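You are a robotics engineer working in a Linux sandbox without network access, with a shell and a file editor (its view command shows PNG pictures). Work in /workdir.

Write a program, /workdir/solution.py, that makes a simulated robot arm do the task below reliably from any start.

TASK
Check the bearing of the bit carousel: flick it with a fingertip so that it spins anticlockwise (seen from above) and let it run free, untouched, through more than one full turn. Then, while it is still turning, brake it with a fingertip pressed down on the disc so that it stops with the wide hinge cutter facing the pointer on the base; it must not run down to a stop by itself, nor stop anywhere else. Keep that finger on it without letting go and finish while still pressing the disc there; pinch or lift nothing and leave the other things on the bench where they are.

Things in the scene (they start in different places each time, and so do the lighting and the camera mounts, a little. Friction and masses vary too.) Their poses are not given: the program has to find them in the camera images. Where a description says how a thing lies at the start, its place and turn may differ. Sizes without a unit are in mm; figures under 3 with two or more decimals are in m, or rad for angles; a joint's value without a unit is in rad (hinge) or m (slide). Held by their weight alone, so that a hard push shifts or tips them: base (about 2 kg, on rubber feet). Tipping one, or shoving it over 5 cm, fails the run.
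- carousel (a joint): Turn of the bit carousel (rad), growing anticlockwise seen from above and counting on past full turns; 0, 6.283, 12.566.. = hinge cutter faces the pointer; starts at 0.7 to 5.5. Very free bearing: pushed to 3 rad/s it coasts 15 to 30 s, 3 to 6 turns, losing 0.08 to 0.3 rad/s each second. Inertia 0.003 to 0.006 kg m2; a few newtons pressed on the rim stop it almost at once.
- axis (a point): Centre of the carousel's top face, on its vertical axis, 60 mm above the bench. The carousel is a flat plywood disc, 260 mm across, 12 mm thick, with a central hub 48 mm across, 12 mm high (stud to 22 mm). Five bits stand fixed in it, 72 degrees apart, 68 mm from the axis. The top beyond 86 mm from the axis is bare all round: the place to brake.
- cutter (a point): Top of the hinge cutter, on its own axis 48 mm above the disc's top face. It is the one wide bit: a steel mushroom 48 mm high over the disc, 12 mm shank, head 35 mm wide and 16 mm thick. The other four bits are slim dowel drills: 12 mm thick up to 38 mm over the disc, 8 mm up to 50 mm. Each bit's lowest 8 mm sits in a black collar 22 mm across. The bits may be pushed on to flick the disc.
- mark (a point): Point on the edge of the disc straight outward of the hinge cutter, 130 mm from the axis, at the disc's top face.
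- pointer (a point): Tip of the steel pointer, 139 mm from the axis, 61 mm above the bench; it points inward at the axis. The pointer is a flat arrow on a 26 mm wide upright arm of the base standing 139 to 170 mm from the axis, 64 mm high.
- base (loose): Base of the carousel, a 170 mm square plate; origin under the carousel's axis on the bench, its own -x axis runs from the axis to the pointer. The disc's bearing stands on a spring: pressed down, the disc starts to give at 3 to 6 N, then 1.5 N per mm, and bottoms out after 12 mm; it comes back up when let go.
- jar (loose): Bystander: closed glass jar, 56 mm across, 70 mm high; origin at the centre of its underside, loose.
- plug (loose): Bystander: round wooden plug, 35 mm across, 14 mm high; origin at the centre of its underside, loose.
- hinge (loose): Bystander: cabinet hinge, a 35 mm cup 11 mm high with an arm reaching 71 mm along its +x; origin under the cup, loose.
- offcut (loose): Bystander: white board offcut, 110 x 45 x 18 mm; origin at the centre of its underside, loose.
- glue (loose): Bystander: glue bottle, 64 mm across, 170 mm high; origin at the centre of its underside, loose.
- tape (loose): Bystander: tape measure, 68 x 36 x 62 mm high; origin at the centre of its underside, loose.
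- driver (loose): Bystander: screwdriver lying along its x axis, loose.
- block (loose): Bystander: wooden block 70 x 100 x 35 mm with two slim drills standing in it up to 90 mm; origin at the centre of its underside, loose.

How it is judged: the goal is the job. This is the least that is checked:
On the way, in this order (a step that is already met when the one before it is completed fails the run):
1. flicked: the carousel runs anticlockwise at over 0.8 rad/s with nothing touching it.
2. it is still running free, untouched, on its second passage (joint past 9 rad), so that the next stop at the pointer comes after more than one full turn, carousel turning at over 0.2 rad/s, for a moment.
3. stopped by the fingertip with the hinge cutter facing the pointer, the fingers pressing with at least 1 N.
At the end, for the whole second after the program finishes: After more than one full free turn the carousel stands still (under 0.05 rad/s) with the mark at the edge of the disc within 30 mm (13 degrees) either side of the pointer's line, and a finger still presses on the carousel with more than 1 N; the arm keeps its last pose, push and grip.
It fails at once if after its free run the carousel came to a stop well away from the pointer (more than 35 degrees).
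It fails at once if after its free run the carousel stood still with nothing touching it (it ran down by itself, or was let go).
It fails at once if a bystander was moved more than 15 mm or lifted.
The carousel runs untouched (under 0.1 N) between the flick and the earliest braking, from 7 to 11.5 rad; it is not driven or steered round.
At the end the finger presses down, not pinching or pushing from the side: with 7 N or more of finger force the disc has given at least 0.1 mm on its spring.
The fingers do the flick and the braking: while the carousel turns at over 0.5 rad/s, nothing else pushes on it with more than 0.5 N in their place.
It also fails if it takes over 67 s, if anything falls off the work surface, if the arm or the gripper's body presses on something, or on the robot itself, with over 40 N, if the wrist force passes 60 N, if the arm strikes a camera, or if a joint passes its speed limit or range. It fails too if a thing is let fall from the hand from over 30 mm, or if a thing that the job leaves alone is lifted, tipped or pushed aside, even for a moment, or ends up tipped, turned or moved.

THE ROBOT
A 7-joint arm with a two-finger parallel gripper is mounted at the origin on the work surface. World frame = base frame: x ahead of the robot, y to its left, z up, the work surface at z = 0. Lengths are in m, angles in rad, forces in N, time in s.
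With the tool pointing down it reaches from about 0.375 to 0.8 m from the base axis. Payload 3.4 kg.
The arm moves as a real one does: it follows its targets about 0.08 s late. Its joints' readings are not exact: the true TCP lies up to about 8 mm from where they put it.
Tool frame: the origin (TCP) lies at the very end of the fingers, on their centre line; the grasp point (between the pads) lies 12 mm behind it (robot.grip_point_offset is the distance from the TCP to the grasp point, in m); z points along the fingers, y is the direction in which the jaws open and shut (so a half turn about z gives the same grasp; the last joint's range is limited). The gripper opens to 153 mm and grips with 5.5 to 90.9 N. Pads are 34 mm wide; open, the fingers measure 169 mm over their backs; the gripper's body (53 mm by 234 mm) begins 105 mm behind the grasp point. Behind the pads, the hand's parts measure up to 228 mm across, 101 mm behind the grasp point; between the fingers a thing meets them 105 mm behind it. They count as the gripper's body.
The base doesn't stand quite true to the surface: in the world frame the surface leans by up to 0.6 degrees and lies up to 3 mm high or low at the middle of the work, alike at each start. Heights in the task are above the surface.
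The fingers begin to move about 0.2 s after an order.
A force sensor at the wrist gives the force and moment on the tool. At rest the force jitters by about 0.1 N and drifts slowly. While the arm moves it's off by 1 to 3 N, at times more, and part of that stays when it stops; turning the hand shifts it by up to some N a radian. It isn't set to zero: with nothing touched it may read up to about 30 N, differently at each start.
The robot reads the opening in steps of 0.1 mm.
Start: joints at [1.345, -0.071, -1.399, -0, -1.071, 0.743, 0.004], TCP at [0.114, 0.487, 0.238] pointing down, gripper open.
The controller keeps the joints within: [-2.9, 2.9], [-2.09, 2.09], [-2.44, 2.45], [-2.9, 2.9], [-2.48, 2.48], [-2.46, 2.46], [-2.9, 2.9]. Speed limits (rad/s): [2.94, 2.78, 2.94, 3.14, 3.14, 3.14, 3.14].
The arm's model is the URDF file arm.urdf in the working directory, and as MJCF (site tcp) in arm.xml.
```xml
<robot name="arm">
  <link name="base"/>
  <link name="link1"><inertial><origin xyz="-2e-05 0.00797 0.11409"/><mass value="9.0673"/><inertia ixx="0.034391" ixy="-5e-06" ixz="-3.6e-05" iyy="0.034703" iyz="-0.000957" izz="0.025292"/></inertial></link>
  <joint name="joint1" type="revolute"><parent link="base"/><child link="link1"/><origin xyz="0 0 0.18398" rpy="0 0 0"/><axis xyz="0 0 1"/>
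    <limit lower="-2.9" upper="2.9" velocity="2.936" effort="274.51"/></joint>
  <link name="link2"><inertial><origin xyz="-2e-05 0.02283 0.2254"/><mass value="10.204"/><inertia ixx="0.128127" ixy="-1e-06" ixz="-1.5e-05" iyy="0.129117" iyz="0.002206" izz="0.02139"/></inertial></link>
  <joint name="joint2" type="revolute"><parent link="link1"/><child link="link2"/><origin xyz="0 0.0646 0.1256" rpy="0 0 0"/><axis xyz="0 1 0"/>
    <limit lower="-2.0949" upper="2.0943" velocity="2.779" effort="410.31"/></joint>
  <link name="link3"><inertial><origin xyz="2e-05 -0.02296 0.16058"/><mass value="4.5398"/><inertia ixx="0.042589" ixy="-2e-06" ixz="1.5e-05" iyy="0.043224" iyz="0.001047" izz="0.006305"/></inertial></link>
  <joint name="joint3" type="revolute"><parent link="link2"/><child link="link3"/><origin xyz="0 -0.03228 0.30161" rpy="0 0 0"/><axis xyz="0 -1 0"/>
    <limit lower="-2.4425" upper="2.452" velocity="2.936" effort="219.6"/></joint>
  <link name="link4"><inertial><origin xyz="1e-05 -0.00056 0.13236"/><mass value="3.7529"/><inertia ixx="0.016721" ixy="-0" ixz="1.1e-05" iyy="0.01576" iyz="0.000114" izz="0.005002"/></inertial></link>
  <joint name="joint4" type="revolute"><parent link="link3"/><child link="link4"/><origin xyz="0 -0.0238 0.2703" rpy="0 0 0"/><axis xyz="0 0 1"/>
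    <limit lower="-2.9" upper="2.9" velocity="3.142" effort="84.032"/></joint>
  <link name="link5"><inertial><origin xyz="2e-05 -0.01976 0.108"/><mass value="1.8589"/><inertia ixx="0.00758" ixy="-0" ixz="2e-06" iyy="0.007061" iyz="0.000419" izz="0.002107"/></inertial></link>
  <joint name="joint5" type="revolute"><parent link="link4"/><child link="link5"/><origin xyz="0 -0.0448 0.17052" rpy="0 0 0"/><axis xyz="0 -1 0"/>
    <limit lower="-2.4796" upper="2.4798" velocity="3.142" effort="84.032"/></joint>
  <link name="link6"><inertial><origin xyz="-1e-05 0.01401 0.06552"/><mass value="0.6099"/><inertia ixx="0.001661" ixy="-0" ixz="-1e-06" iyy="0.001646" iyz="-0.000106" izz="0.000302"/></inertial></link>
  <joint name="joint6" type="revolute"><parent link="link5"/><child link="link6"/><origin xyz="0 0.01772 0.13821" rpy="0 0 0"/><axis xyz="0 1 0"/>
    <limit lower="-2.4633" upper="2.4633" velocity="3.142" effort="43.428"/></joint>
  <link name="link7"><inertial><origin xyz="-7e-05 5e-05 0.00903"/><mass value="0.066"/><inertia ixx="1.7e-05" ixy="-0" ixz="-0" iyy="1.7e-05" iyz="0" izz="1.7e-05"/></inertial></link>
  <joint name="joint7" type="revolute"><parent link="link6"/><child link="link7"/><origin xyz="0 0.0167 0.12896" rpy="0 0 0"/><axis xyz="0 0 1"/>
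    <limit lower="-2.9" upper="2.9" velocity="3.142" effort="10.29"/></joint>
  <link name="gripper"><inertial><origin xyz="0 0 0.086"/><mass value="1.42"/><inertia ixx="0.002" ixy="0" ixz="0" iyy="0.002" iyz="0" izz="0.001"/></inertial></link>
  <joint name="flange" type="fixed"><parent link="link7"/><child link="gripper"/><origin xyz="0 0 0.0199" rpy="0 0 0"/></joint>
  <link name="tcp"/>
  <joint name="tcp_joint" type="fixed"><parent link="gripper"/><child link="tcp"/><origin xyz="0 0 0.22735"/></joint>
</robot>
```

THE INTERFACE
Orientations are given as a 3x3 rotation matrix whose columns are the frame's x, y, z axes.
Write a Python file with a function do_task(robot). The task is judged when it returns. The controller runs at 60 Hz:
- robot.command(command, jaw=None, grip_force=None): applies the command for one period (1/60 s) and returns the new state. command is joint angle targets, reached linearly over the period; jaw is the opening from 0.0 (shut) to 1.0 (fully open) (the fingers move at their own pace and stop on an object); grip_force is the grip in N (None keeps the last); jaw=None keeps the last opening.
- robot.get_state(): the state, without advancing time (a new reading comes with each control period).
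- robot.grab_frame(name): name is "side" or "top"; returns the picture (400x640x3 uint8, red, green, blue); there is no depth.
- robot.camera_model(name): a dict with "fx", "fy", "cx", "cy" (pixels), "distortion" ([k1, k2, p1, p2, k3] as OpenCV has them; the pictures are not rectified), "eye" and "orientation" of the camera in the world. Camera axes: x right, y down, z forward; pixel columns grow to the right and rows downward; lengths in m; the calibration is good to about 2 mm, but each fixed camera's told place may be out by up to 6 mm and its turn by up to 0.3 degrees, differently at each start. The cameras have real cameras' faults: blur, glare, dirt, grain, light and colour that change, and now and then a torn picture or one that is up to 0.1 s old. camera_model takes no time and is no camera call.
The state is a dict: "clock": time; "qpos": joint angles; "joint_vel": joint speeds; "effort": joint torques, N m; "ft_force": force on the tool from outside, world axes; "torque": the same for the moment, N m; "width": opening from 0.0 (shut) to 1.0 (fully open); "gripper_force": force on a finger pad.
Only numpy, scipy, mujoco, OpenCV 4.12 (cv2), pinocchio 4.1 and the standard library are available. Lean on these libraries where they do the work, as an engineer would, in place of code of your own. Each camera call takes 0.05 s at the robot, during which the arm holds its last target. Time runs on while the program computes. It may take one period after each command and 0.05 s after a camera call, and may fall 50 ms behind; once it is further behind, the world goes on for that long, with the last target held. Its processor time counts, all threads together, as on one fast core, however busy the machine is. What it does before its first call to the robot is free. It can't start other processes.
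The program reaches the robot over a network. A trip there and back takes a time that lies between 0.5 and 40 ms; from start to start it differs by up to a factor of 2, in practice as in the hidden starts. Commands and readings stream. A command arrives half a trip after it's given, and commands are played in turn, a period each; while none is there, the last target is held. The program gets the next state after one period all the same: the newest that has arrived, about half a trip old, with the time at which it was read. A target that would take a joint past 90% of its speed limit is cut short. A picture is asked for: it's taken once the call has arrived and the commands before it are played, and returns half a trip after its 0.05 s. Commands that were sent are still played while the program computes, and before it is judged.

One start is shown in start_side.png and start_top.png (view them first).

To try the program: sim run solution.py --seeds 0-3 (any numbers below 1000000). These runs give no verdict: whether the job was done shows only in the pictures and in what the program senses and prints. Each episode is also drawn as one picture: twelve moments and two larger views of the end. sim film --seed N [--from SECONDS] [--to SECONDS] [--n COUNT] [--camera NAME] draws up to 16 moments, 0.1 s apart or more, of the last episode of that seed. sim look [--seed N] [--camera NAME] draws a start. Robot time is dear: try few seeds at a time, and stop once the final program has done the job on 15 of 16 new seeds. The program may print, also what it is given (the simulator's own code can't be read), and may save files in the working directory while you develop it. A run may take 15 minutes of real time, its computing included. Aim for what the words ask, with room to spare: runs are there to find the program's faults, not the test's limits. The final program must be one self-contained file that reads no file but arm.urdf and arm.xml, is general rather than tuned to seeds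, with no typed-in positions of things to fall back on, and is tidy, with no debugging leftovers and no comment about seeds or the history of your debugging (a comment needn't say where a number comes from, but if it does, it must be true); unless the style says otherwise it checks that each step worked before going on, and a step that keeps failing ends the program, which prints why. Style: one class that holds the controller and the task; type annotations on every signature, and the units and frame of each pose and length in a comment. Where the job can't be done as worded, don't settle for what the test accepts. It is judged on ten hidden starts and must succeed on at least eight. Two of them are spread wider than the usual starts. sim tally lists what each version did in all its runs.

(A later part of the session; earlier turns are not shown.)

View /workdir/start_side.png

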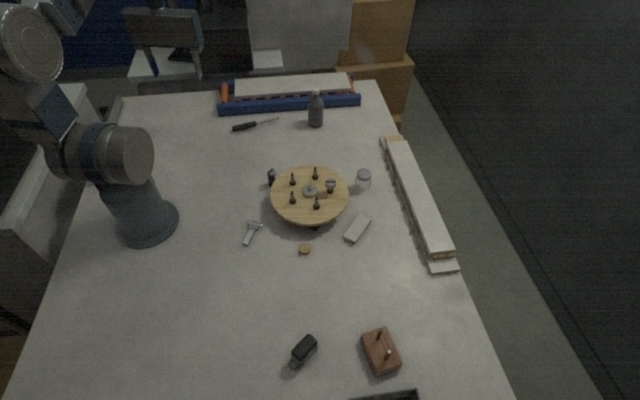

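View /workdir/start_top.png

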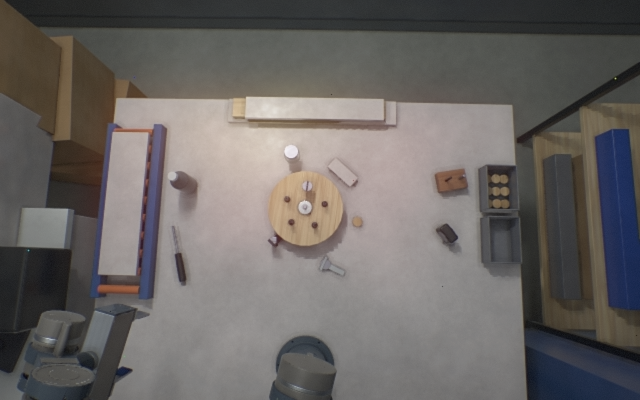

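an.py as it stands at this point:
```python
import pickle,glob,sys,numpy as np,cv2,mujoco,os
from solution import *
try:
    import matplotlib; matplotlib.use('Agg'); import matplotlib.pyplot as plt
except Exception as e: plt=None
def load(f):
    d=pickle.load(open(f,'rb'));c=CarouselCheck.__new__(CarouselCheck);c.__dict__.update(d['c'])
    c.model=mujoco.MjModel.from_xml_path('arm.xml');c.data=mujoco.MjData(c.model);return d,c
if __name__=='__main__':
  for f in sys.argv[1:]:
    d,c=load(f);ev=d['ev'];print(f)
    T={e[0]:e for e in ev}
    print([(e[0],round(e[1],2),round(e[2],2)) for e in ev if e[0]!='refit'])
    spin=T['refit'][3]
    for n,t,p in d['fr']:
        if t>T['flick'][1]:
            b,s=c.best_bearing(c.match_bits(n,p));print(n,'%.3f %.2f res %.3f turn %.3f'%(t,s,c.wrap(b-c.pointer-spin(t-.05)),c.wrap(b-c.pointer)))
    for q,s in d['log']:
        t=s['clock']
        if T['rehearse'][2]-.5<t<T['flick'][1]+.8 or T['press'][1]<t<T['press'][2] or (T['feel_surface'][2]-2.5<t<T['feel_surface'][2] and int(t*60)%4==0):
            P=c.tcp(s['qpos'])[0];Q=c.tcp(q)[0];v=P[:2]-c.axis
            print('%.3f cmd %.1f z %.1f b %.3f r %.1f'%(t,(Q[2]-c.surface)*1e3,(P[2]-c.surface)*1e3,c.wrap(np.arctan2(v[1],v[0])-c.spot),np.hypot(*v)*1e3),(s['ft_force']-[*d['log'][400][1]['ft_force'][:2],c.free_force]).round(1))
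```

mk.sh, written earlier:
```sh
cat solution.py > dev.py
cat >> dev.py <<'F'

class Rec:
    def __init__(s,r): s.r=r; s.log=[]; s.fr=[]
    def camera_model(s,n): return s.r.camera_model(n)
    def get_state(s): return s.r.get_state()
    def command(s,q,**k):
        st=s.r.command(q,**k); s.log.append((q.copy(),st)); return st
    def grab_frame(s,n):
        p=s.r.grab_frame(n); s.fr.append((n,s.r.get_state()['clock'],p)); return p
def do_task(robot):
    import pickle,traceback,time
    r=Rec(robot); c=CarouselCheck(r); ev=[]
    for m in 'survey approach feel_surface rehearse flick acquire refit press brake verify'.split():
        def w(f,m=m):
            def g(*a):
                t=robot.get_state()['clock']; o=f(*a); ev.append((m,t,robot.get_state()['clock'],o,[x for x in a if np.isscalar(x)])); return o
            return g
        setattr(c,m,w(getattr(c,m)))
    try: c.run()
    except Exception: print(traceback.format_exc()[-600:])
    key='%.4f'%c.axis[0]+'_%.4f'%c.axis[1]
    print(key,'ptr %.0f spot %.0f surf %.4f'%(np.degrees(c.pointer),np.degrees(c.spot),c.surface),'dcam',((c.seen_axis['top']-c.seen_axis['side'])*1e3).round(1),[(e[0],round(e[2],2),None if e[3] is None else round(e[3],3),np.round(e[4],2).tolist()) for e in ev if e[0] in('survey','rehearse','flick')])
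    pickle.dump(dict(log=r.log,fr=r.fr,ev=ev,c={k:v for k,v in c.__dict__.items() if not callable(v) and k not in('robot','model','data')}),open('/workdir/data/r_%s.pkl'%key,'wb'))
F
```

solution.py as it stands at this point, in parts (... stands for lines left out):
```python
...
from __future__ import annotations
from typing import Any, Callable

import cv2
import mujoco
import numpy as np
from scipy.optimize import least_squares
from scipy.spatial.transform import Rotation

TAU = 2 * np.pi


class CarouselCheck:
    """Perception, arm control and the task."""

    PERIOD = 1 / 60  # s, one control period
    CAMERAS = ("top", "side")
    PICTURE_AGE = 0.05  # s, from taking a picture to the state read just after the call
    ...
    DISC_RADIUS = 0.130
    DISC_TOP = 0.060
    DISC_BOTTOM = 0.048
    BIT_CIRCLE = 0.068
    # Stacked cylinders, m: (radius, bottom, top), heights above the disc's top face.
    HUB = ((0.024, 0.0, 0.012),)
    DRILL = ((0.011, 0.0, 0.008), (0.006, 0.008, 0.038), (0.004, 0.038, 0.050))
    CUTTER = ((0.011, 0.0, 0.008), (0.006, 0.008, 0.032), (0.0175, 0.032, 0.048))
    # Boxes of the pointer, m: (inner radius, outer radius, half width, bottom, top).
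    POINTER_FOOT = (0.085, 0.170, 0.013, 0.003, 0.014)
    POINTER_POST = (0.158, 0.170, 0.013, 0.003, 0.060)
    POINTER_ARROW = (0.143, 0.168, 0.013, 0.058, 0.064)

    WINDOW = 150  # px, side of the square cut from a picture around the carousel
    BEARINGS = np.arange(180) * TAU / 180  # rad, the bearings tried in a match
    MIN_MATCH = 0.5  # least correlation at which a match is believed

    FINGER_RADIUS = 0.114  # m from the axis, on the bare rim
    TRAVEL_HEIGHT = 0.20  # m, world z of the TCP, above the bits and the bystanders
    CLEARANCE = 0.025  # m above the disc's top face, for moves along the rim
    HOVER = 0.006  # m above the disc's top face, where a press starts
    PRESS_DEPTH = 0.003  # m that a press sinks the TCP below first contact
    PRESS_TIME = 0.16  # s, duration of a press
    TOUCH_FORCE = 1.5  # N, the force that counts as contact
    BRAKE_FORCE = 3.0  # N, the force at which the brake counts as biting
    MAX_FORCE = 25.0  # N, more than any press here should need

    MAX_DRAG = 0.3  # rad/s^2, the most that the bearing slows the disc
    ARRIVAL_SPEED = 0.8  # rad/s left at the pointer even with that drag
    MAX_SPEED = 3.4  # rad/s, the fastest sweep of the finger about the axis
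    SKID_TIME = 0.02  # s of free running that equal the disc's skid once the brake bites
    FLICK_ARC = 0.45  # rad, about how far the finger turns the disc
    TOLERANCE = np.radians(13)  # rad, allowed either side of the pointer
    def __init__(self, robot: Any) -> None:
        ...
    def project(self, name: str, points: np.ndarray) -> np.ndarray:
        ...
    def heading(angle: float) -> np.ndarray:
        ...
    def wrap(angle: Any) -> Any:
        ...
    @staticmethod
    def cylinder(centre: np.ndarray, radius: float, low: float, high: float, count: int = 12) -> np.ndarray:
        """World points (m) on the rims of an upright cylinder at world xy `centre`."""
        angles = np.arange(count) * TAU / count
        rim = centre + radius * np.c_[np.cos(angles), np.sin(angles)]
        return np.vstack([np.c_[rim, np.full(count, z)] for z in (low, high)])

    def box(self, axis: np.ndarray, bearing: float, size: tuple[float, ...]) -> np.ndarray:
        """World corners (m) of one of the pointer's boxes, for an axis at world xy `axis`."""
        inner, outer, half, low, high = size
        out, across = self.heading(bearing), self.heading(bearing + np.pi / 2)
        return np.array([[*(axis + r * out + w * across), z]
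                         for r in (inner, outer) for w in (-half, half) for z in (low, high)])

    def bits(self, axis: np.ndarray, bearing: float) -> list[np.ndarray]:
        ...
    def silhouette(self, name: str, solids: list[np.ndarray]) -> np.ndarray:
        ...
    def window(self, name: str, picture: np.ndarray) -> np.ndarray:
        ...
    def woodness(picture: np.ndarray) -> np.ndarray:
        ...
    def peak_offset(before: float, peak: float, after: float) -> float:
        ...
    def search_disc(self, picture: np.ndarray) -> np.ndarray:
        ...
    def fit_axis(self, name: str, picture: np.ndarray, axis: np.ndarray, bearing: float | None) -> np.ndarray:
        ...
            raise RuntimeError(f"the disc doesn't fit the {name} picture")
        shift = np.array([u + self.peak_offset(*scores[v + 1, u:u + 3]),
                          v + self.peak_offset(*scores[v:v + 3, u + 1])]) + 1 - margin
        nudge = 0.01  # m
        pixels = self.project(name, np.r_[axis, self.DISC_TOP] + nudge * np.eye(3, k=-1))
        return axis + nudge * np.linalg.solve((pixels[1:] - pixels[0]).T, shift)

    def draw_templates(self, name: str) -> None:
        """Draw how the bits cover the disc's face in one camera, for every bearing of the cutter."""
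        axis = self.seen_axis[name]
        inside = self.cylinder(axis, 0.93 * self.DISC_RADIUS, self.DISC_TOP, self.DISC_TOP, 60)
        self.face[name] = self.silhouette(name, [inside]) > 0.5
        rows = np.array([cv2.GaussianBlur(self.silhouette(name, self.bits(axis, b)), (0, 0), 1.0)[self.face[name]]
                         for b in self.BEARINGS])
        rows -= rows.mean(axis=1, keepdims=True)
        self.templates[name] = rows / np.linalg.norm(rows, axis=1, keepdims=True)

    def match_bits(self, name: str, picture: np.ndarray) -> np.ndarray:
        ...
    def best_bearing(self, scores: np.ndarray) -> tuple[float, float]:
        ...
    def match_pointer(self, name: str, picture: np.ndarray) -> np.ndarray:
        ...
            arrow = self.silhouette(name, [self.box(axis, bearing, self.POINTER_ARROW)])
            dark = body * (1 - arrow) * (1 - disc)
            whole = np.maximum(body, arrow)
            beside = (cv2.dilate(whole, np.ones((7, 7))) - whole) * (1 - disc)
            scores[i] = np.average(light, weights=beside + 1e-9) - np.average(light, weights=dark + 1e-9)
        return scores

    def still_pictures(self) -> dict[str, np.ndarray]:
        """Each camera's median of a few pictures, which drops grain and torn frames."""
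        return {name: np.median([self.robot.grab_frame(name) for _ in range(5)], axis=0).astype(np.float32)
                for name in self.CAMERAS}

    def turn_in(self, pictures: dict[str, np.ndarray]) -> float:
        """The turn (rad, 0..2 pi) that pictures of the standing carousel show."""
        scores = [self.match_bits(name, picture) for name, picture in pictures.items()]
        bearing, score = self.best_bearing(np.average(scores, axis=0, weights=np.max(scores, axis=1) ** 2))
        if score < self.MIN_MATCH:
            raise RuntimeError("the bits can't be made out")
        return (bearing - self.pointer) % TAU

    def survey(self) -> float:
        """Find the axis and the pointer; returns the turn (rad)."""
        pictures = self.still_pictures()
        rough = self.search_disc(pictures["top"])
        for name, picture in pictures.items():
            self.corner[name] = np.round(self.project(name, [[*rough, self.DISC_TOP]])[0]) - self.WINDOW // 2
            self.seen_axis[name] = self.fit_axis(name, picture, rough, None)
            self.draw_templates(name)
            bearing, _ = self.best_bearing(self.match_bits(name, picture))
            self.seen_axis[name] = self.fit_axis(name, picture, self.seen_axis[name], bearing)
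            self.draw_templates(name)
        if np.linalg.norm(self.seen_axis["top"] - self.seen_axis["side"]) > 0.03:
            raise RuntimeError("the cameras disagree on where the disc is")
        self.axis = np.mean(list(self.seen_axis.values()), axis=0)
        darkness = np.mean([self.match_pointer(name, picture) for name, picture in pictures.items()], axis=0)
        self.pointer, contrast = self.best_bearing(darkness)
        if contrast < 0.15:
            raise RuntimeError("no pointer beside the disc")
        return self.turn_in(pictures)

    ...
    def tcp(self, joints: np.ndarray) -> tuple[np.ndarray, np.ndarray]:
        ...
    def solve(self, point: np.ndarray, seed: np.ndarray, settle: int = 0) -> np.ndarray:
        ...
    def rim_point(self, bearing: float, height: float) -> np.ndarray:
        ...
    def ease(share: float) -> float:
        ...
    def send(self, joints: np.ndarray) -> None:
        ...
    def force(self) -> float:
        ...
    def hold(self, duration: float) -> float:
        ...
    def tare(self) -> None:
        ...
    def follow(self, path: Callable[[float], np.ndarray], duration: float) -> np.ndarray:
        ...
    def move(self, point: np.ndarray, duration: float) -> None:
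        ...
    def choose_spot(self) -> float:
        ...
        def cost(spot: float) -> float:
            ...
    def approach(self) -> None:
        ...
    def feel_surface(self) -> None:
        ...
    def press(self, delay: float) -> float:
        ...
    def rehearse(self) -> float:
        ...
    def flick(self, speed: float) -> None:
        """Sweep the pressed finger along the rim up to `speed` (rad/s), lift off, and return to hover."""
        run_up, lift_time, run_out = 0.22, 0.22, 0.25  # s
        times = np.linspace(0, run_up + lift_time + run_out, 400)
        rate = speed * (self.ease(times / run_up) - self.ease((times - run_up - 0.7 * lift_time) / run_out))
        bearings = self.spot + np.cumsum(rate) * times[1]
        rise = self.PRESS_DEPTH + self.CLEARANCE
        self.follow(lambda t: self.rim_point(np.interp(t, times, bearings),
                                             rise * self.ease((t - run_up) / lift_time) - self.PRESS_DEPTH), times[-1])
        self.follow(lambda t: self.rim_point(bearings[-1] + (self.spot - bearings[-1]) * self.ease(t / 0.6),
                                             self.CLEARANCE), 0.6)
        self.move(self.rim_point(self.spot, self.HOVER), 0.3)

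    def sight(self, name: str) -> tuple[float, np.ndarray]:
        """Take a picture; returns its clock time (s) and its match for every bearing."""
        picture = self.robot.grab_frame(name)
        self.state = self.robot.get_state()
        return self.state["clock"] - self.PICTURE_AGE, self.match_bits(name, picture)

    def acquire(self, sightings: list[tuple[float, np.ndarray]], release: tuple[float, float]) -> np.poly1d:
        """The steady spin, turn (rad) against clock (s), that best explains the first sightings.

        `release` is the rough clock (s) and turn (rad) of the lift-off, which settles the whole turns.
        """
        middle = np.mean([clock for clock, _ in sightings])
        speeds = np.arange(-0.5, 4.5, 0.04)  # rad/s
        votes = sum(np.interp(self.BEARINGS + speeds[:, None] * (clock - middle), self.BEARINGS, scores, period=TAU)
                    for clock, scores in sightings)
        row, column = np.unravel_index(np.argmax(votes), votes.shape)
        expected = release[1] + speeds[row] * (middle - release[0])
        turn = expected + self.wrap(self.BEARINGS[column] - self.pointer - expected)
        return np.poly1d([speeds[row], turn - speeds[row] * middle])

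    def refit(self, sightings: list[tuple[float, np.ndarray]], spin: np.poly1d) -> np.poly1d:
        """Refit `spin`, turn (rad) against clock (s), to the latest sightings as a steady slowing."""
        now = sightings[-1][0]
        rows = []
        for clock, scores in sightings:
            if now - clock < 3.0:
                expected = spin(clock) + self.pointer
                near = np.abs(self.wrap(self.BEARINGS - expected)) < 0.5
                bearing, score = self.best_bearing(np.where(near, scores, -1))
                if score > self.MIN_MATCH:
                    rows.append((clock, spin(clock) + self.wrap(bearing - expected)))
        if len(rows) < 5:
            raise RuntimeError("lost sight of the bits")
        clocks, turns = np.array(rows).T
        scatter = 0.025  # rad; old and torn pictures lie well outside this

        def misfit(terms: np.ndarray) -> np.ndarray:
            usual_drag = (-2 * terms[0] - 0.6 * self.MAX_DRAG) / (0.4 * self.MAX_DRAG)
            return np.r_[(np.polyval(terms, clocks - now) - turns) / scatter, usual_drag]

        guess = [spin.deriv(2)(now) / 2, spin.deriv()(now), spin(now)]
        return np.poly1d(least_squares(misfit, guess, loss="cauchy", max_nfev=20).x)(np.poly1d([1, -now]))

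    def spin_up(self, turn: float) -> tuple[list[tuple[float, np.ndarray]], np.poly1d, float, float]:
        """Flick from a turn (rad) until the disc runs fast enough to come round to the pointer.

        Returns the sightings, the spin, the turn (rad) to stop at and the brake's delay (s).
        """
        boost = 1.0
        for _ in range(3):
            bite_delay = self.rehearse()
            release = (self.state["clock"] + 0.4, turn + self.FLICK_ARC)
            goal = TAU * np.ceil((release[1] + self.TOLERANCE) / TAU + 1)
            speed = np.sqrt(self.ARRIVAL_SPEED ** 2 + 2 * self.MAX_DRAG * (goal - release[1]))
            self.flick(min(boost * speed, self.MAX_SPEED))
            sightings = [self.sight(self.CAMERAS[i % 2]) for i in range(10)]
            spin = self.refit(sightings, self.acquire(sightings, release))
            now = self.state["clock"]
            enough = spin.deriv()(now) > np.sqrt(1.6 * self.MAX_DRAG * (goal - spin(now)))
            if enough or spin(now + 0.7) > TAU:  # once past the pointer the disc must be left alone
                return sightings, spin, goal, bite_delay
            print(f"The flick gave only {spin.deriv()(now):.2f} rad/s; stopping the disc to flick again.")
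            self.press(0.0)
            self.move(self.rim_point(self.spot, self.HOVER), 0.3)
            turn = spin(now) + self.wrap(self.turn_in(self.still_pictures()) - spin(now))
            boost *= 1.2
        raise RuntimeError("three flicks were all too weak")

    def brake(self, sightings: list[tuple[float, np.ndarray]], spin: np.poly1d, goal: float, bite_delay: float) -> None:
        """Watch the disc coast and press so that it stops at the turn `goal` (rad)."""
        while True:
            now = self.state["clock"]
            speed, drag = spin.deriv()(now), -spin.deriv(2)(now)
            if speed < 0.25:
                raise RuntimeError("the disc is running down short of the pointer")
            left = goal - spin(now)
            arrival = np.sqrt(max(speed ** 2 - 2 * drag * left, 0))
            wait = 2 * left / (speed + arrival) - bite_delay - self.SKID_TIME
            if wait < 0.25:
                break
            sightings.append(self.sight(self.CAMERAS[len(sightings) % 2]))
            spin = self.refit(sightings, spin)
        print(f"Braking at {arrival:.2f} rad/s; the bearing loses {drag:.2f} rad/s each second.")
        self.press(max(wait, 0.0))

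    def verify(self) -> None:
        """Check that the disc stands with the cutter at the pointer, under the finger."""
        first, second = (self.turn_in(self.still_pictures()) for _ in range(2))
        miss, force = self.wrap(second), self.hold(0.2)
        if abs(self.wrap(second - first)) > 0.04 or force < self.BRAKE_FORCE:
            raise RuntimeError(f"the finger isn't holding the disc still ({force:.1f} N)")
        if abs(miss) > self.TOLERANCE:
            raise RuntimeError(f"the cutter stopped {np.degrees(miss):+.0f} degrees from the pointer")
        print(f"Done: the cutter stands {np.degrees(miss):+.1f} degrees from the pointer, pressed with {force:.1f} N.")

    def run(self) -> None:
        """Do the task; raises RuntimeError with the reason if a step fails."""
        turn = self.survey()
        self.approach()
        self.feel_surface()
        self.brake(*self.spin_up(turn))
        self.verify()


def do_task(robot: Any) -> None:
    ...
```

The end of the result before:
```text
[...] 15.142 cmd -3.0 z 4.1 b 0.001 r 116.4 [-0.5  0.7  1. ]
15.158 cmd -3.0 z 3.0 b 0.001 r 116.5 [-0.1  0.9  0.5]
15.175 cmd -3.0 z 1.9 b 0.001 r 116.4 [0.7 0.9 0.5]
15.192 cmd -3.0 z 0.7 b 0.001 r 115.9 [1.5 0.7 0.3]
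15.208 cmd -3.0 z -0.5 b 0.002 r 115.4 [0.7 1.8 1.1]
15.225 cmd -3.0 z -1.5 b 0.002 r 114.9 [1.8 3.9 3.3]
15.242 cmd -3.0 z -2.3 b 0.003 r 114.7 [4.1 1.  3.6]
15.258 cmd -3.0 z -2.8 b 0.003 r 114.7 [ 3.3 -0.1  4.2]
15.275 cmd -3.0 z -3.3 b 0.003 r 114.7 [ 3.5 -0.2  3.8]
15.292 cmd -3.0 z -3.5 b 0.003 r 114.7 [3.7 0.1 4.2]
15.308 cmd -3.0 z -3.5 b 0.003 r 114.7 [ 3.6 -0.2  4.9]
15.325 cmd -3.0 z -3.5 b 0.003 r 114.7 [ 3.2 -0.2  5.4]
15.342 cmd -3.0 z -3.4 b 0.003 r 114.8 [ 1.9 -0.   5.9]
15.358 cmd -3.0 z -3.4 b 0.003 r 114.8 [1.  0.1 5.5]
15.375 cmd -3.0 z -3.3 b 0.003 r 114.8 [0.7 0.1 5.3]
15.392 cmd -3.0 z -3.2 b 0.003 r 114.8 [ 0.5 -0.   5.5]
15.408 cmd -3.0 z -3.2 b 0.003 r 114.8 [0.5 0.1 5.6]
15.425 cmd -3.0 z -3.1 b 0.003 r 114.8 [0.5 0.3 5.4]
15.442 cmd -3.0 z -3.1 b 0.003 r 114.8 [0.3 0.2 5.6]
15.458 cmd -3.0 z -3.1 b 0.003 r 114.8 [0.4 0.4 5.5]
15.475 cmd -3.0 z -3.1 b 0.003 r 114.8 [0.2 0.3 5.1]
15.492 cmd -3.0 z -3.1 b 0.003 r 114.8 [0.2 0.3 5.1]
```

```bash
cd /workdir; python3 an.py data/r_0.5715* | awk '$2!="cmd" || ($1>11.8&&$1<12.1) || $1>15.9'; cat > ov.py <<'E'
from an import *
rows=[]
for f in sys.argv[1:]:
    d,c=load(f);S=[x for x in d['fr'] if x[0]=='side'];r=[]
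    for n,t,p in [S[0],S[-14],S[-1]]:
        b,s=c.best_bearing(c.match_bits(n,p))
        w=cv2.resize(c.window(n,p)[25:125,25:125],None,fx=6,fy=6,interpolation=cv2.INTER_CUBIC).clip(0,255).astype('uint8');a=c.seen_axis[n]
        for X in c.bits(a,b)[1::3]+[c.cylinder(a,.13,.048,.06,60),np.array([[*a,.06],[*(a+.15*c.heading(c.pointer)),.06]])]:
            cv2.polylines(w,[cv2.convexHull((((c.project(n,X)-c.corner[n]-25+.5)*6-.5)).round().astype('int32'))],True,(255,0,0))
        r.append(w)
    rows.append(np.hstack(r))
cv2.imwrite('v0.png',np.vstack(rows)[...,::-1])
E
python3 ov.py data/r_*
```

View /workdir/v0.png

```text
data/r_0.5715_0.0634.pkl
[('survey', 0.0, 1.58), ('approach', 1.58, 5.5), ('feel_surface', 5.5, 10.3), ('press', 10.8, 11.57), ('rehearse', 10.3, 11.57), ('flick', 11.57, 13.17), ('acquire', 14.07, 14.07), ('press', 15.88, 16.69), ('brake', 14.07, 16.69), ('verify', 16.69, 18.7)]
top 13.267 0.33 res -0.838 turn -1.324
side 13.350 0.89 res 0.016 turn -0.270
top 13.442 0.42 res -1.238 turn -1.306
side 13.533 0.88 res -0.005 turn 0.144
top 13.625 0.33 res -0.218 turn 0.147
side 13.717 0.89 res -0.031 turn 0.548
top 13.800 0.36 res 0.033 turn 0.804
side 13.892 0.89 res 0.012 turn 0.995
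top 13.983 0.42 res -2.503 turn -1.310
side 14.075 0.90 res -0.018 turn 1.383
top 14.167 0.31 res 2.329 turn -2.346
side 14.250 0.89 res -0.003 turn 1.792
top 14.342 0.36 res 0.020 turn 2.019
side 14.433 0.88 res 0.011 turn 2.212
top 14.525 0.41 res 2.518 turn -1.363
side 14.617 0.86 res -0.007 turn 2.595
top 14.700 0.34 res 2.233 turn -1.269
side 14.792 0.87 res 0.005 turn 2.984
top 14.883 0.33 res 0.040 turn -3.069
side 14.975 0.88 res -0.000 turn -2.915
top 15.067 0.40 res 1.281 turn -1.441
side 15.150 0.88 res 0.006 turn -2.542
top 15.242 0.38 res 1.079 turn -1.280
side 15.333 0.87 res 0.003 turn -2.168
top 15.425 0.32 res 0.661 turn -1.323
side 15.517 0.88 res -0.009 turn -1.808
top 15.600 0.36 res 0.124 turn -1.507
side 15.692 0.89 res 0.013 turn -1.436
top 15.783 0.41 res -0.084 turn -1.352
side 15.875 0.89 res -0.009 turn -1.097
top 16.792 0.41 res -1.892 turn -1.265
top 16.875 0.41 res -2.040 turn -1.265
top 16.967 0.41 res -2.206 turn -1.268
top 17.058 0.41 res -2.365 turn -1.266
top 17.150 0.41 res -2.522 turn -1.264
side 17.242 0.90 res -1.418 turn -0.002
side 17.325 0.90 res -1.560 turn -0.002
side 17.417 0.90 res -1.715 turn -0.002
side 17.508 0.90 res -1.869 turn -0.003
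side 17.600 0.90 res -2.021 turn -0.002
top 17.692 0.41 res 2.849 turn -1.265
top 17.775 0.41 res 2.715 turn -1.264
top 17.867 0.41 res 2.566 turn -1.264
top 17.958 0.41 res 2.419 turn -1.266
top 18.050 0.41 res 2.271 turn -1.268
side 18.142 0.90 res -2.889 turn -0.001
side 18.225 0.90 res -3.019 turn -0.003
side 18.317 0.90 res 3.124 turn -0.002
side 18.408 0.90 res 2.985 turn -0.002
side 18.500 0.90 res 2.847 turn -0.002
11.817 cmd -1.7 z -3.1 b 0.079 r 113.7 [2.  4.6 5.9]
11.833 cmd -0.0 z -3.1 b 0.107 r 113.7 [1.3 3.6 7.3]
11.850 cmd 2.3 z -3.1 b 0.140 r 113.8 [-0.2  3.4  7.3]
11.867 cmd 5.2 z -3.1 b 0.176 r 113.8 [-0.1  3.2  7. ]
11.883 cmd 8.4 z -3.1 b 0.216 r 114.0 [0.  3.1 7. ]
11.900 cmd 11.7 z -3.0 b 0.259 r 114.3 [0.9 2.4 6.6]
11.917 cmd 14.9 z -2.7 b 0.302 r 114.7 [2.5 1.7 4.1]
11.933 cmd 18.0 z -2.0 b 0.347 r 115.3 [ 3.7 -0.2  3.8]
11.950 cmd 20.7 z -1.0 b 0.391 r 116.1 [ 3.9 -0.6  1.6]
11.967 cmd 22.8 z 0.3 b 0.435 r 117.3 [ 2.5 -2.7 -2. ]
11.983 cmd 24.2 z 2.2 b 0.477 r 118.5 [ 0.8 -3.3 -2.7]
12.000 cmd 24.9 z 4.5 b 0.519 r 119.6 [ 0.9 -2.5 -3.1]
12.017 cmd 25.0 z 7.2 b 0.560 r 120.2 [ 1.8 -2.4 -2.4]
12.033 cmd 25.0 z 10.2 b 0.602 r 120.4 [-0.2 -1.2 -0.7]
12.050 cmd 25.0 z 13.3 b 0.646 r 120.1 [ 1.  -1.1 -0.3]
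12.067 cmd 25.0 z 16.4 b 0.690 r 119.4 [-0.2  0.4 -0.7]
12.083 cmd 25.0 z 19.4 b 0.736 r 118.5 [ 1.1 -0.7 -1.7]
15.908 cmd 6.0 z 6.5 b -0.002 r 113.5 [ 1.3 -0.  -0.1]
15.925 cmd 6.0 z 6.5 b -0.002 r 113.5 [ 1.3 -0.1 -0.2]
15.942 cmd 6.0 z 6.5 b -0.002 r 113.5 [ 1.4 -0.2 -0. ]
15.958 cmd 6.0 z 6.5 b -0.002 r 113.5 [ 1.2 -0.2 -0. ]
15.975 cmd 6.0 z 6.5 b -0.002 r 113.4 [ 1.4 -0.2 -0.1]
15.992 cmd 6.0 z 6.5 b -0.002 r 113.5 [ 1.4 -0.3 -0.1]
16.008 cmd 6.0 z 6.5 b -0.002 r 113.5 [ 1.3 -0.2 -0.1]
16.025 cmd 6.0 z 6.5 b -0.002 r 113.4 [ 1.3 -0.2 -0. ]
16.042 cmd 6.0 z 6.5 b -0.002 r 113.5 [ 1.3 -0.2 -0.1]
16.058 cmd 6.0 z 6.5 b -0.002 r 113.5 [ 1.4 -0.2 -0.2]
16.075 cmd 6.0 z 6.5 b -0.002 r 113.5 [ 1.3 -0.2 -0.1]
16.092 cmd 6.0 z 6.5 b -0.002 r 113.5 [ 1.2 -0.2 -0.1]
16.108 cmd 6.0 z 6.5 b -0.002 r 113.4 [ 1.3 -0.4 -0. ]
16.125 cmd 6.0 z 6.5 b -0.002 r 113.5 [ 1.2 -0.2 -0.1]
16.142 cmd 5.6 z 6.5 b -0.002 r 113.5 [ 1.3 -0.2 -0.1]
16.158 cmd 4.7 z 6.5 b -0.002 r 113.5 [ 1.3 -0.2 -0.1]
16.175 cmd 3.5 z 6.5 b -0.002 r 113.5 [ 1.3 -0.3 -0.1]
16.192 cmd 2.1 z 6.5 b -0.002 r 113.5 [ 1.3 -0.2 -0. ]
16.208 cmd 0.7 z 6.5 b -0.002 r 113.4 [ 0.9 -0.3 -0.1]
16.225 cmd -0.7 z 6.5 b -0.002 r 113.3 [ 0.5 -0.1  0.2]
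16.242 cmd -1.8 z 6.4 b -0.003 r 113.1 [0.8 0.4 0.5]
16.258 cmd -2.6 z 6.2 b -0.005 r 112.7 [1.1 0.1 1.1]
16.275 cmd -3.0 z 5.8 b -0.006 r 112.3 [1.3 0.5 1. ]
16.292 cmd -3.0 z 5.1 b -0.008 r 111.8 [1.8 0.4 1.5]
16.308 cmd -3.0 z 4.2 b -0.010 r 111.5 [2.2 0.8 1.2]
16.325 cmd -3.0 z 3.2 b -0.010 r 111.3 [2.5 0.5 1.1]
16.342 cmd -3.0 z 2.0 b -0.010 r 111.3 [1.9 0.  0.8]
16.358 cmd -3.0 z 0.7 b -0.009 r 111.7 [ 1.8  0.2 -0.1]
16.375 cmd -3.0 z -0.5 b -0.006 r 112.3 [ 1.7 -1.4  1.4]
16.392 cmd -3.0 z -1.6 b -0.002 r 113.0 [ 2.6 -2.5  2.2]
16.408 cmd -3.0 z -2.5 b -0.000 r 113.4 [ 4.3 -1.4  3. ]
16.425 cmd -3.0 z -3.1 b 0.001 r 113.5 [ 5.3 -1.6  4.6]
16.442 cmd -3.0 z -3.6 b 0.001 r 113.4 [ 4.9 -1.1  5. ]
16.458 cmd -3.0 z -3.8 b 0.001 r 113.4 [ 5.1 -0.9  4.7]
16.475 cmd -3.0 z -3.9 b 0.001 r 113.4 [ 4.9 -1.   4.8]
16.492 cmd -3.0 z -3.9 b 0.001 r 113.4 [ 4.  -0.8  5.6]
16.508 cmd -3.0 z -3.8 b 0.001 r 113.4 [ 2.2 -0.6  6. ]
16.525 cmd -3.0 z -3.8 b 0.001 r 113.3 [ 1.5 -0.2  5.7]
16.542 cmd -3.0 z -3.6 b 0.001 r 113.3 [ 1.4 -0.5  6. ]
16.558 cmd -3.0 z -3.6 b 0.001 r 113.3 [ 1.5 -0.3  5.5]
16.575 cmd -3.0 z -3.5 b 0.001 r 113.3 [1.3 0.  5.6]
16.592 cmd -3.0 z -3.4 b 0.001 r 113.3 [ 0.9 -0.   5.8]
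16.608 cmd -3.0 z -3.3 b 0.001 r 113.3 [ 1.1 -0.2  5.8]
16.625 cmd -3.0 z -3.3 b 0.001 r 113.3 [ 1.  -0.1  5.9]
16.642 cmd -3.0 z -3.3 b 0.001 r 113.3 [ 1.1 -0.1  5.8]
16.658 cmd -3.0 z -3.3 b 0.001 r 113.3 [ 0.9 -0.1  5.6]
16.675 cmd -3.0 z -3.2 b 0.001 r 113.3 [ 0.9 -0.1  5.6]
```

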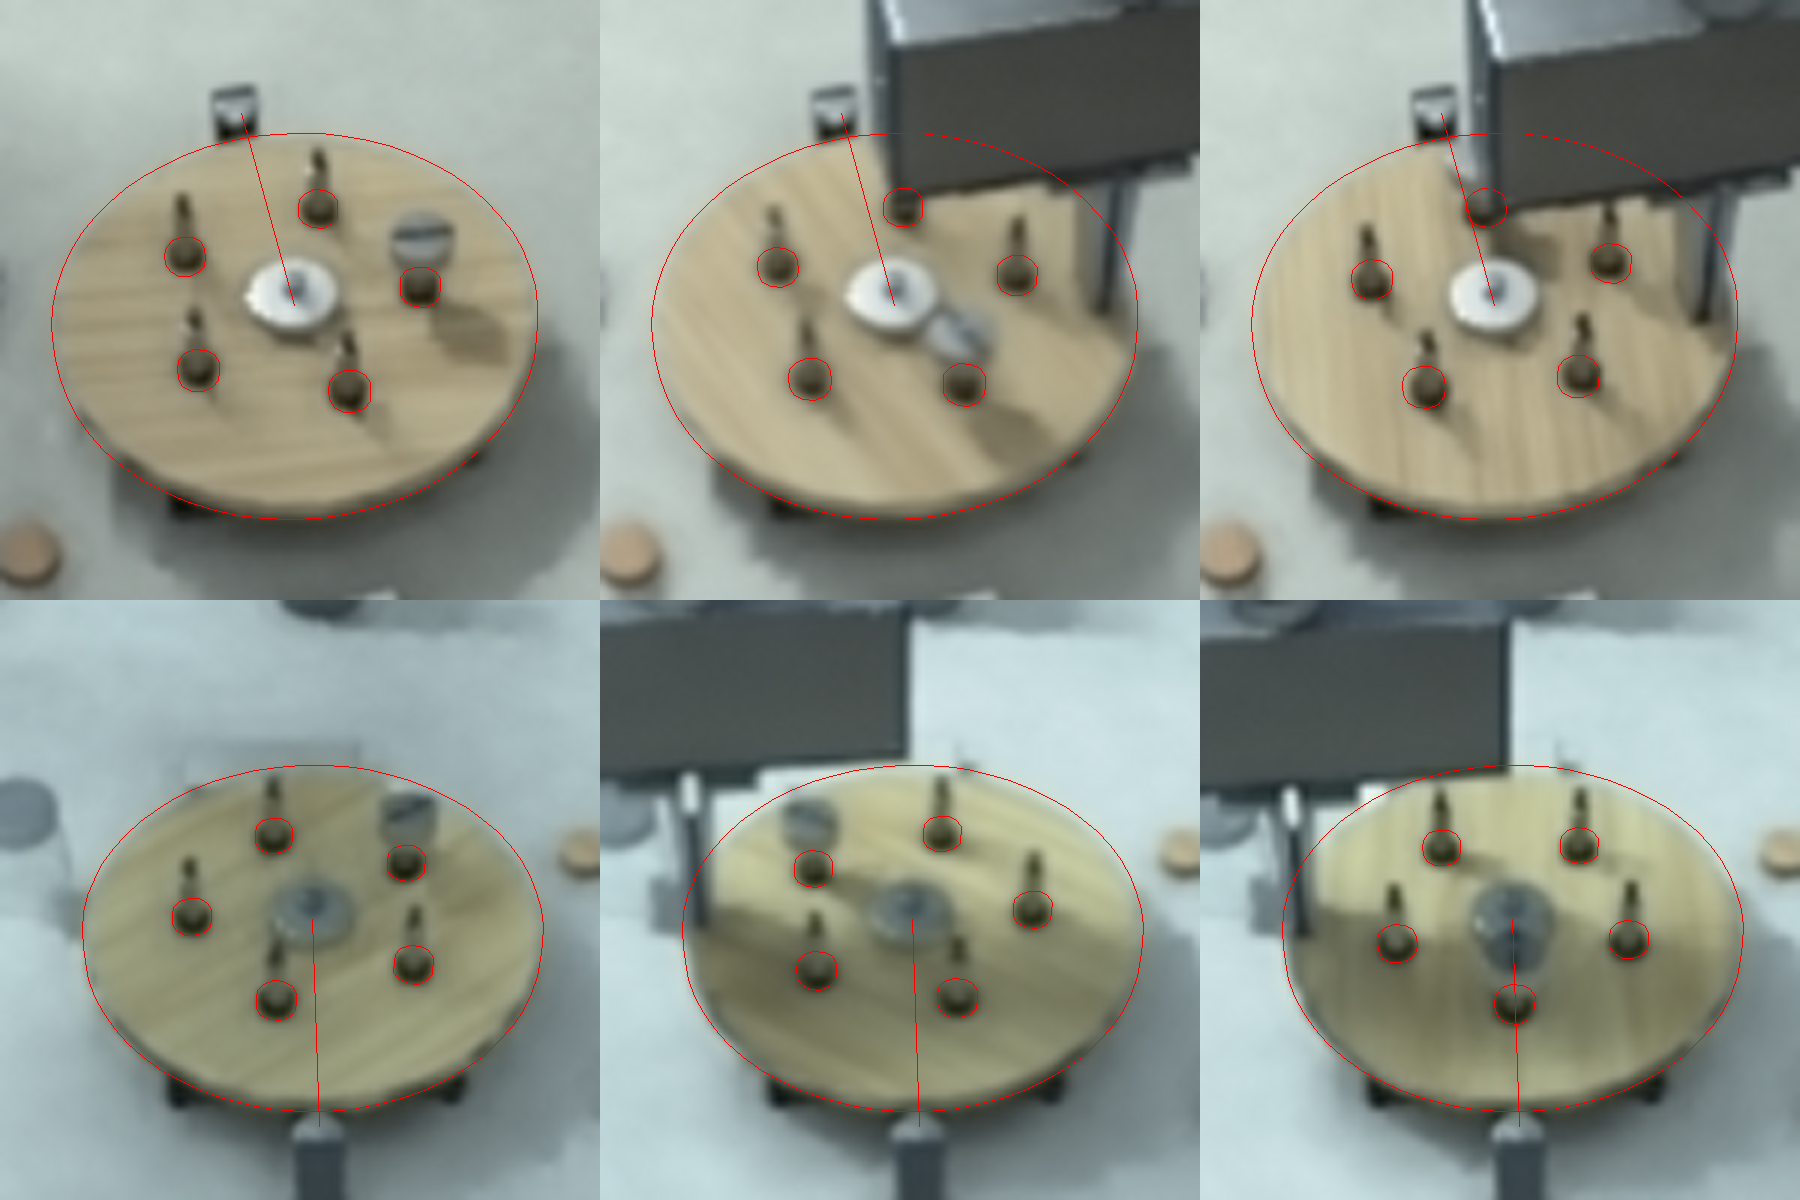

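```bash
cd /workdir; python3 - <<'E'
s=open('solution.py').read()
def rep(a,b):
    global s
    assert s.count(a)==1,(a,s.count(a)); s=s.replace(a,b)
rep('''    def draw_templates(self, name: str) -> None:
        """Draw how the bits cover the disc's face in one camera, for every bearing of the cutter."""''',
'''    def draw_templates(self, name: str, hidden: np.ndarray | bool = False) -> None:
        """Draw how the bits cover the disc's face in one camera, for every bearing of the cutter.

        `hidden` masks the pixels of the window that something else is in front of.
        """''')
rep("self.face[name] = self.silhouette(name, [inside]) > 0.5","self.face[name] = (self.silhouette(name, [inside]) > 0.5) & np.logical_not(hidden)")
rep('''    def still_pictures(self) -> dict[str, np.ndarray]:
        """Each camera's median of a few pictures, which drops grain and torn frames."""
        return {name: np.median([self.robot.grab_frame(name) for _ in range(5)], axis=0).astype(np.float32)
                for name in self.CAMERAS}

    def turn_in(self, pictures: dict[str, np.ndarray]) -> float:
        """The turn (rad, 0..2 pi) that pictures of the standing carousel show."""
        scores = [self.match_bits(name, picture) for name, picture in pictures.items()]
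        bearing, score = self.best_bearing(np.average(scores, axis=0, weights=np.max(scores, axis=1) ** 2))
        if score < self.MIN_MATCH:
            raise RuntimeError("the bits can't be made out")
        return (bearing - self.pointer) % TAU
''','''    def still_picture(self, name: str) -> np.ndarray:
        """The median of a few pictures, which drops grain and torn frames."""
        return np.median([self.robot.grab_frame(name) for _ in range(5)], axis=0).astype(np.float32)

    def turn_near(self, scores: np.ndarray, expected: float, within: float = 0.55) -> float | None:
        """The best matching turn (rad) `within` (rad) of the expected one, or None if it is poor."""
        near = np.abs(self.wrap(self.BEARINGS - self.pointer - expected)) <= within
        bearing, score = self.best_bearing(np.where(near, scores, -1))
        return expected + self.wrap(bearing - self.pointer - expected) if score > self.MIN_MATCH else None

    def standing_turn(self, expected: float) -> float:
        """The turn (rad) of the standing carousel, known to be near `expected` (rad)."""
        turn = self.turn_near(self.match_bits("side", self.still_picture("side")), expected)
        if turn is None:
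            raise RuntimeError("the bits aren't where they should be standing")
        return turn

    def mask_hand(self) -> None:
        """Leave the hovering hand out of the side camera's matches; from the top the arm hides the disc."""
        offset = self.seen_axis["side"] - self.axis
        tip = self.rim_point(self.spot, 0)
        hand = [self.box(tip[:2] + offset, self.yaw, size) + [0, 0, tip[2]] for size in (self.FINGERS, self.HAND)]
        self.draw_templates("side", self.silhouette("side", hand) > 0)
''')
rep("pictures = self.still_pictures()\n","pictures = {name: self.still_picture(name) for name in self.CAMERAS}\n")
rep('''        return self.turn_in(pictures)
''','''        scores = np.mean([self.match_bits(name, picture) for name, picture in pictures.items()], axis=0)
        turn = self.turn_near(scores, np.pi, np.pi)
        if turn is None:
            raise RuntimeError("the bits can't be made out")
        return turn
''')
rep('''    def box(self, axis: np.ndarray, bearing: float, size: tuple[float, ...]) -> np.ndarray:
        """World corners (m) of one of the pointer's boxes, for an axis at world xy `axis`."""''',
'''    def box(self, origin: np.ndarray, angle: float, size: tuple[float, ...]) -> np.ndarray:
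        """World corners (m) of a box lying along the line from world xy `origin` at `angle` (rad)."""''')
rep("self.heading(bearing), self.heading(bearing + np.pi / 2)","self.heading(angle), self.heading(angle + np.pi / 2)")
rep("*(axis + r * out","*(origin + r * out")
rep('''0.058, 0.064)
''','''0.058, 0.064)
    # Like boxes round the shut hand, with a margin, m: from the TCP, along the tool's y axis.
    FINGERS = (-0.022, 0.022, 0.025, 0.0, 0.12)
    HAND = (-0.127, 0.127, 0.037, 0.105, 0.22)
''')
rep('''    def sight(self, name: str) -> tuple[float, np.ndarray]:
        """Take a picture; returns its clock time (s) and its match for every bearing."""
        picture = self.robot.grab_frame(name)''','''    def sight(self) -> Sighting:
        """Take a side picture of the turning disc."""
        picture = self.robot.grab_frame("side")''')
rep("self.PICTURE_AGE, self.match_bits(name, picture)",'self.PICTURE_AGE, self.match_bits("side", picture)')
s=s.replace("list[tuple[float, np.ndarray]]","list[Sighting]")
rep("TAU = 2 * np.pi\n","TAU = 2 * np.pi\nSighting = tuple[float, np.ndarray]  # a picture's clock time (s) and its match for every bearing\n")
a=s.index("        rows = []\n");b=s.index("        if len(rows) < 5")
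s=s[:a]+'''        rows = [(clock, self.turn_near(scores, spin(clock))) for clock, scores in sightings if now - clock < 3.0]
        rows = [row for row in rows if row[1] is not None]
'''+s[b:]
rep("[self.sight(self.CAMERAS[i % 2]) for i in range(10)]","[self.sight() for _ in range(8)]")
rep("self.sight(self.CAMERAS[len(sightings) % 2])","self.sight()")
rep('''            self.press(0.0)
''','''            stopped = self.press(0.0)
''')
rep("turn = spin(now) + self.wrap(self.turn_in(self.still_pictures()) - spin(now))","turn = self.standing_turn(max(spin(now), spin(stopped)))")
rep('''        first, second = (self.turn_in(self.still_pictures()) for _ in range(2))
        miss, force = self.wrap(second), self.hold(0.2)
        if abs(self.wrap(second - first)) > 0.04''','''        first, miss, force = self.standing_turn(0.0), self.standing_turn(0.0), self.hold(0.2)
        if abs(miss - first) > 0.03''')
rep('''        self.feel_surface()
''','''        self.feel_surface()
        self.mask_hand()
''')
rep("if wait < 0.25","if wait < 0.15")
rep("PRESS_DEPTH = 0.003","PRESS_DEPTH = 0.004")
a=s.index("        self.follow(lambda t: self.rim_point(bearings[-1]");b=s.index("    def sight")
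s=s[:a]+'''        self.follow(lambda t: self.rim_point(np.interp(self.ease(t / 0.6), [0, 1], [bearings[-1], self.spot]),
                                             np.interp(self.ease(t / 0.4 - 0.75), [0, 1], [self.CLEARANCE, self.HOVER])),
                    0.7)

'''+s[b:]
open('solution.py','w').write(s)
E
cat > an2.py <<'E'
from an import *
for f in sys.argv[1:]:
    d,c=load(f);c.mask_hand();T={e[0]:e for e in d['ev']}
    if 'refit' not in T: continue
    spin=T['refit'][3];R=[]
    for n,t,p in d['fr']:
        if n=='side' and T['flick'][2]<t<T['press'][1]+.01:
            s=c.match_bits(n,p);R.append((t-.05,c.turn_near(s,spin(t-.05)) or np.nan,s.max()))
    R=np.array(R);print(f,'n',len(R),'minscore %.2f'%R[:,2].min(),'w %.2f a %.2f'%(spin.deriv()(R[-1,0]),spin.deriv(2)(0)));print('  res',((R[:,1]-spin(R[:,0]))*1e3).round().tolist());print('  dt',(np.diff(R[:,0])*120).round().astype(int).tolist())
    fin=c.turn_near(c.match_bits('side',d['fr'][-1][2]),0)
    L=[(s['clock'],c.tcp(s['qpos'])[0],s['ft_force']) for q,s in d['log'] if s['clock']>T['rehearse'][1]]
    t=np.array([l[0] for l in L]);P=np.array([l[1] for l in L]);z=P[:,2]-c.surface
    i=np.flatnonzero((t>T['press'][1])&(z<0))[0];tz=np.interp(0,z[[i,i-1]],t[[i,i-1]]);w=spin.deriv()(tz)
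    g=round(spin(tz)/TAU)*TAU
    j=np.flatnonzero((t>T['flick'][1])&(z>-.001))[0];b=c.wrap(np.arctan2(*(P[:,:2]-c.axis).T[::-1])-c.spot)
    ok=np.isfinite(R[:,1]);E=R[ok][:20];p=np.polyfit(E[:,0]-t[j],E[:,1]-spin.deriv(2)(0)/2*(E[:,0]-t[j])**2,1)
    print('  final %.1f deg; stop-minus-z0 %.0f ms; bite-z0 %.0f ms; err at bite %.0f ms; delay %.3f | release disc %.2f at %.2f, finger %.2f at %.2f; min z hover %.1f'%(np.degrees(fin),(g+fin-spin(tz))/w*1e3,(T['press'][3]-tz)*1e3,(spin(T['press'][3])-g)/w*1e3,T['rehearse'][3],p[1]-T['survey'][3],p[0],b[j],(b[j+1]-b[j-1])*30,z[(t>t[j]+.1)&(t<T['press'][1]+.05)].min()*1e3))
E
python3 an2.py data/r_*; mkdir -p old; mv data/r_* old/; sh mk.sh; sim run dev.py --seeds 2-4,6 ; python3 an2.py data/r_*
```

```text
data/r_0.5410_-0.0411.pkl n 7 minscore 0.77 w 2.35 a -0.18
  res [-14.0, -44.0, -5.0, 25.0, 9.0, 6.0, -8.0]
  dt [22, 22, 21, 22, 21, 22]
  final -8.1 deg; stop-minus-z0 -30 ms; bite-z0 21 ms; err at bite -12 ms; delay 0.270 | release disc 0.20 at 2.82, finger 0.38 at 2.63; min z hover 6.4
data/r_0.5715_0.0634.pkl n 15 minscore 0.87 w 1.95 a -0.17
  res [15.0, -7.0, -33.0, 10.0, -21.0, -6.0, 11.0, -2.0, 7.0, -5.0, 4.0, -0.0, -11.0, 10.0, -11.0]
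  dt [22, 22, 21, 22, 21, 22, 22, 21, 22, 21, 22, 22, 21, 22]
  final -0.1 deg; stop-minus-z0 28 ms; bite-z0 39 ms; err at bite 10 ms; delay 0.258 | release disc 0.45 at 2.62, finger 0.43 at 2.58; min z hover 6.5
seed 2: ran (18.71 s, 0.92 s of it while the program computed)
  peaks (forces smoothed over 0.04 s; joint_speed as a share of its limit): {'wrist_N': 8.11, 'joint_speed': 0.3}
  printed:
    Braking at 1.95 rad/s; the bearing loses 0.19 rad/s each second.
    Done: the cutter stands -0.1 degrees from the pointer, pressed with 5.9 N.
    0.6029_0.0282 ptr 105 spot 348 surf 0.0628 dcam [-4.1 -1.6] [('survey', 1.51, 3.586, []), ('rehearse', 11.97, 0.236, []), ('flick', 13.38, None, [2.4])]
seed 3: ran (19.07 s, 0.82 s of it while the program computed)
  peaks (forces smoothed over 0.04 s; joint_speed as a share of its limit): {'wrist_N': 8.68, 'joint_speed': 0.3}
  printed:
    Braking at 1.95 rad/s; the bearing loses 0.38 rad/s each second.
    Done: the cutter stands +7.5 degrees from the pointer, pressed with 6.7 N.
    0.6022_-0.0284 ptr 196 spot 348 surf 0.0627 dcam [-2.3 -0.8] [('survey', 1.52, 1.137, []), ('rehearse', 11.8, 0.236, []), ('flick', 13.2, None, [2.69])]
seed 4: ran (19.5 s, 0.92 s of it while the program computed)
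  peaks (forces smoothed over 0.04 s; joint_speed as a share of its limit): {'wrist_N': 8.22, 'joint_speed': 0.31}
  printed:
    Braking at 1.33 rad/s; the bearing loses 0.26 rad/s each second.
    Done: the cutter stands -4.0 degrees from the pointer, pressed with 6.5 N.
    0.5612_-0.0791 ptr 103 spot 168 surf 0.0619 dcam [-0.2  8.7] [('survey', 1.55, 3.64, []), ('rehearse', 11.84, 0.242, []), ('flick', 13.24, None, [2.39])]
seed 6: ran (17.92 s, 0.93 s of it while the program computed)
  peaks (forces smoothed over 0.04 s; joint_speed as a share of its limit): {'wrist_N': 8.53, 'joint_speed': 0.3}
  printed:
    Braking at 2.03 rad/s; the bearing loses 0.16 rad/s each second.
    Done: the cutter stands +2.9 degrees from the pointer, pressed with 6.3 N.
    0.5630_-0.0288 ptr 158 spot 350 surf 0.0627 dcam [-2.1 -6.3] [('survey', 1.62, 5.425, []), ('rehearse', 11.86, 0.206, []), ('flick', 13.26, None, [2.16])]
seed 2 drawn, picture: /workdir/pics/film_14_2.png
seed 3 drawn, picture: /workdir/pics/film_14_3.png
seed 4 drawn, picture: /workdir/pics/film_14_4.png
seed 6 drawn, picture: /workdir/pics/film_14_6.png
4 run
data/r_0.5612_-0.0791.pkl n 42 minscore 0.69 w 1.45 a -0.26
  res [165.0, 143.0, 121.0, 220.0, 161.0, 151.0, 79.0, 85.0, 1.0, -21.0, -3.0, -48.0, -13.0, -18.0, 25.0, 8.0, -7.0, -7.0, 1.0, -17.0, -0.0, 22.0, 9.0, -8.0, -25.0, -25.0, 10.0, 38.0, 5.0, 72.0, 38.0, 12.0, 3.0, 15.0, 14.0, -43.0, -61.0, -61.0, -65.0, -63.0, -9.0, 25.0]
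  dt [9, 9, 10, 9, 9, 9, 10, 9, 9, 9, 10, 9, 9, 9, 10, 9, 9, 9, 10, 9, 9, 9, 10, 9, 9, 9, 10, 9, 9, 9, 10, 9, 9, 9, 10, 9, 9, 9, 10, 9, 9]
  final -4.7 deg; stop-minus-z0 -21 ms; bite-z0 26 ms; err at bite -13 ms; delay 0.242 | release disc 0.17 at 2.41, finger 0.40 at 2.28; min z hover 6.1
data/r_0.5630_-0.0288.pkl n 20 minscore 0.85 w 2.09 a -0.16
  res [-4.0, 1.0, -1.0, -15.0, 15.0, 14.0, 11.0, 3.0, -61.0, -3.0, -9.0, 1.0, -49.0, 6.0, 4.0, 11.0, -14.0, -15.0, 2.0, 13.0]
  dt [10, 10, 9, 10, 10, 10, 10, 10, 10, 10, 10, 9, 10, 10, 10, 10, 10, 10, 10]
  final 2.9 deg; stop-minus-z0 13 ms; bite-z0 32 ms; err at bite 44 ms; delay 0.206 | release disc 0.46 at 2.49, finger 0.38 at 2.50; min z hover 6.6
data/r_0.6022_-0.0284.pkl n 33 minscore 0.68 w 2.11 a -0.38
  res [146.0, 95.0, 15.0, 44.0, -26.0, 3.0, -15.0, -23.0, -9.0, -39.0, -64.0, -6.0, 1.0, 22.0, 3.0, -13.0, 48.0, 33.0, 39.0, -5.0, -4.0, -104.0, 46.0, 30.0, 58.0, 101.0, -68.0, -77.0, 14.0, -18.0, -13.0, -15.0, 44.0]
  dt [10, 10, 10, 10, 11, 10, 10, 10, 10, 11, 10, 10, 10, 10, 11, 10, 10, 10, 10, 11, 10, 10, 10, 11, 10, 10, 10, 10, 11, 10, 10, 10]
  final 6.8 deg; stop-minus-z0 73 ms; bite-z0 9 ms; err at bite -3 ms; delay 0.236 | release disc 0.04 at 3.50, finger 0.47 at 3.11; min z hover 6.7
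data/r_0.6029_0.0282.pkl n 32 minscore 0.80 w 2.04 a -0.19
  res [48.0, 23.0, 7.0, -13.0, -18.0, -1.0, -1.0, 5.0, -27.0, -16.0, -3.0, -23.0, -99.0, -14.0, 16.0, 25.0, 23.0, 12.0, -2.0, 3.0, -67.0, 20.0, 5.0, -3.0, 9.0, 1.0, 5.0, -13.0, -9.0, 0.0, 3.0, -6.0]
  dt [9, 9, 9, 9, 8, 9, 9, 9, 9, 8, 9, 9, 9, 8, 9, 9, 9, 9, 8, 9, 9, 9, 9, 8, 9, 9, 9, 9, 8, 9, 9]
  final -0.1 deg; stop-minus-z0 20 ms; bite-z0 25 ms; err at bite 4 ms; delay 0.236 | release disc 0.28 at 2.67, finger 0.40 at 2.74; min z hover 6.3
```

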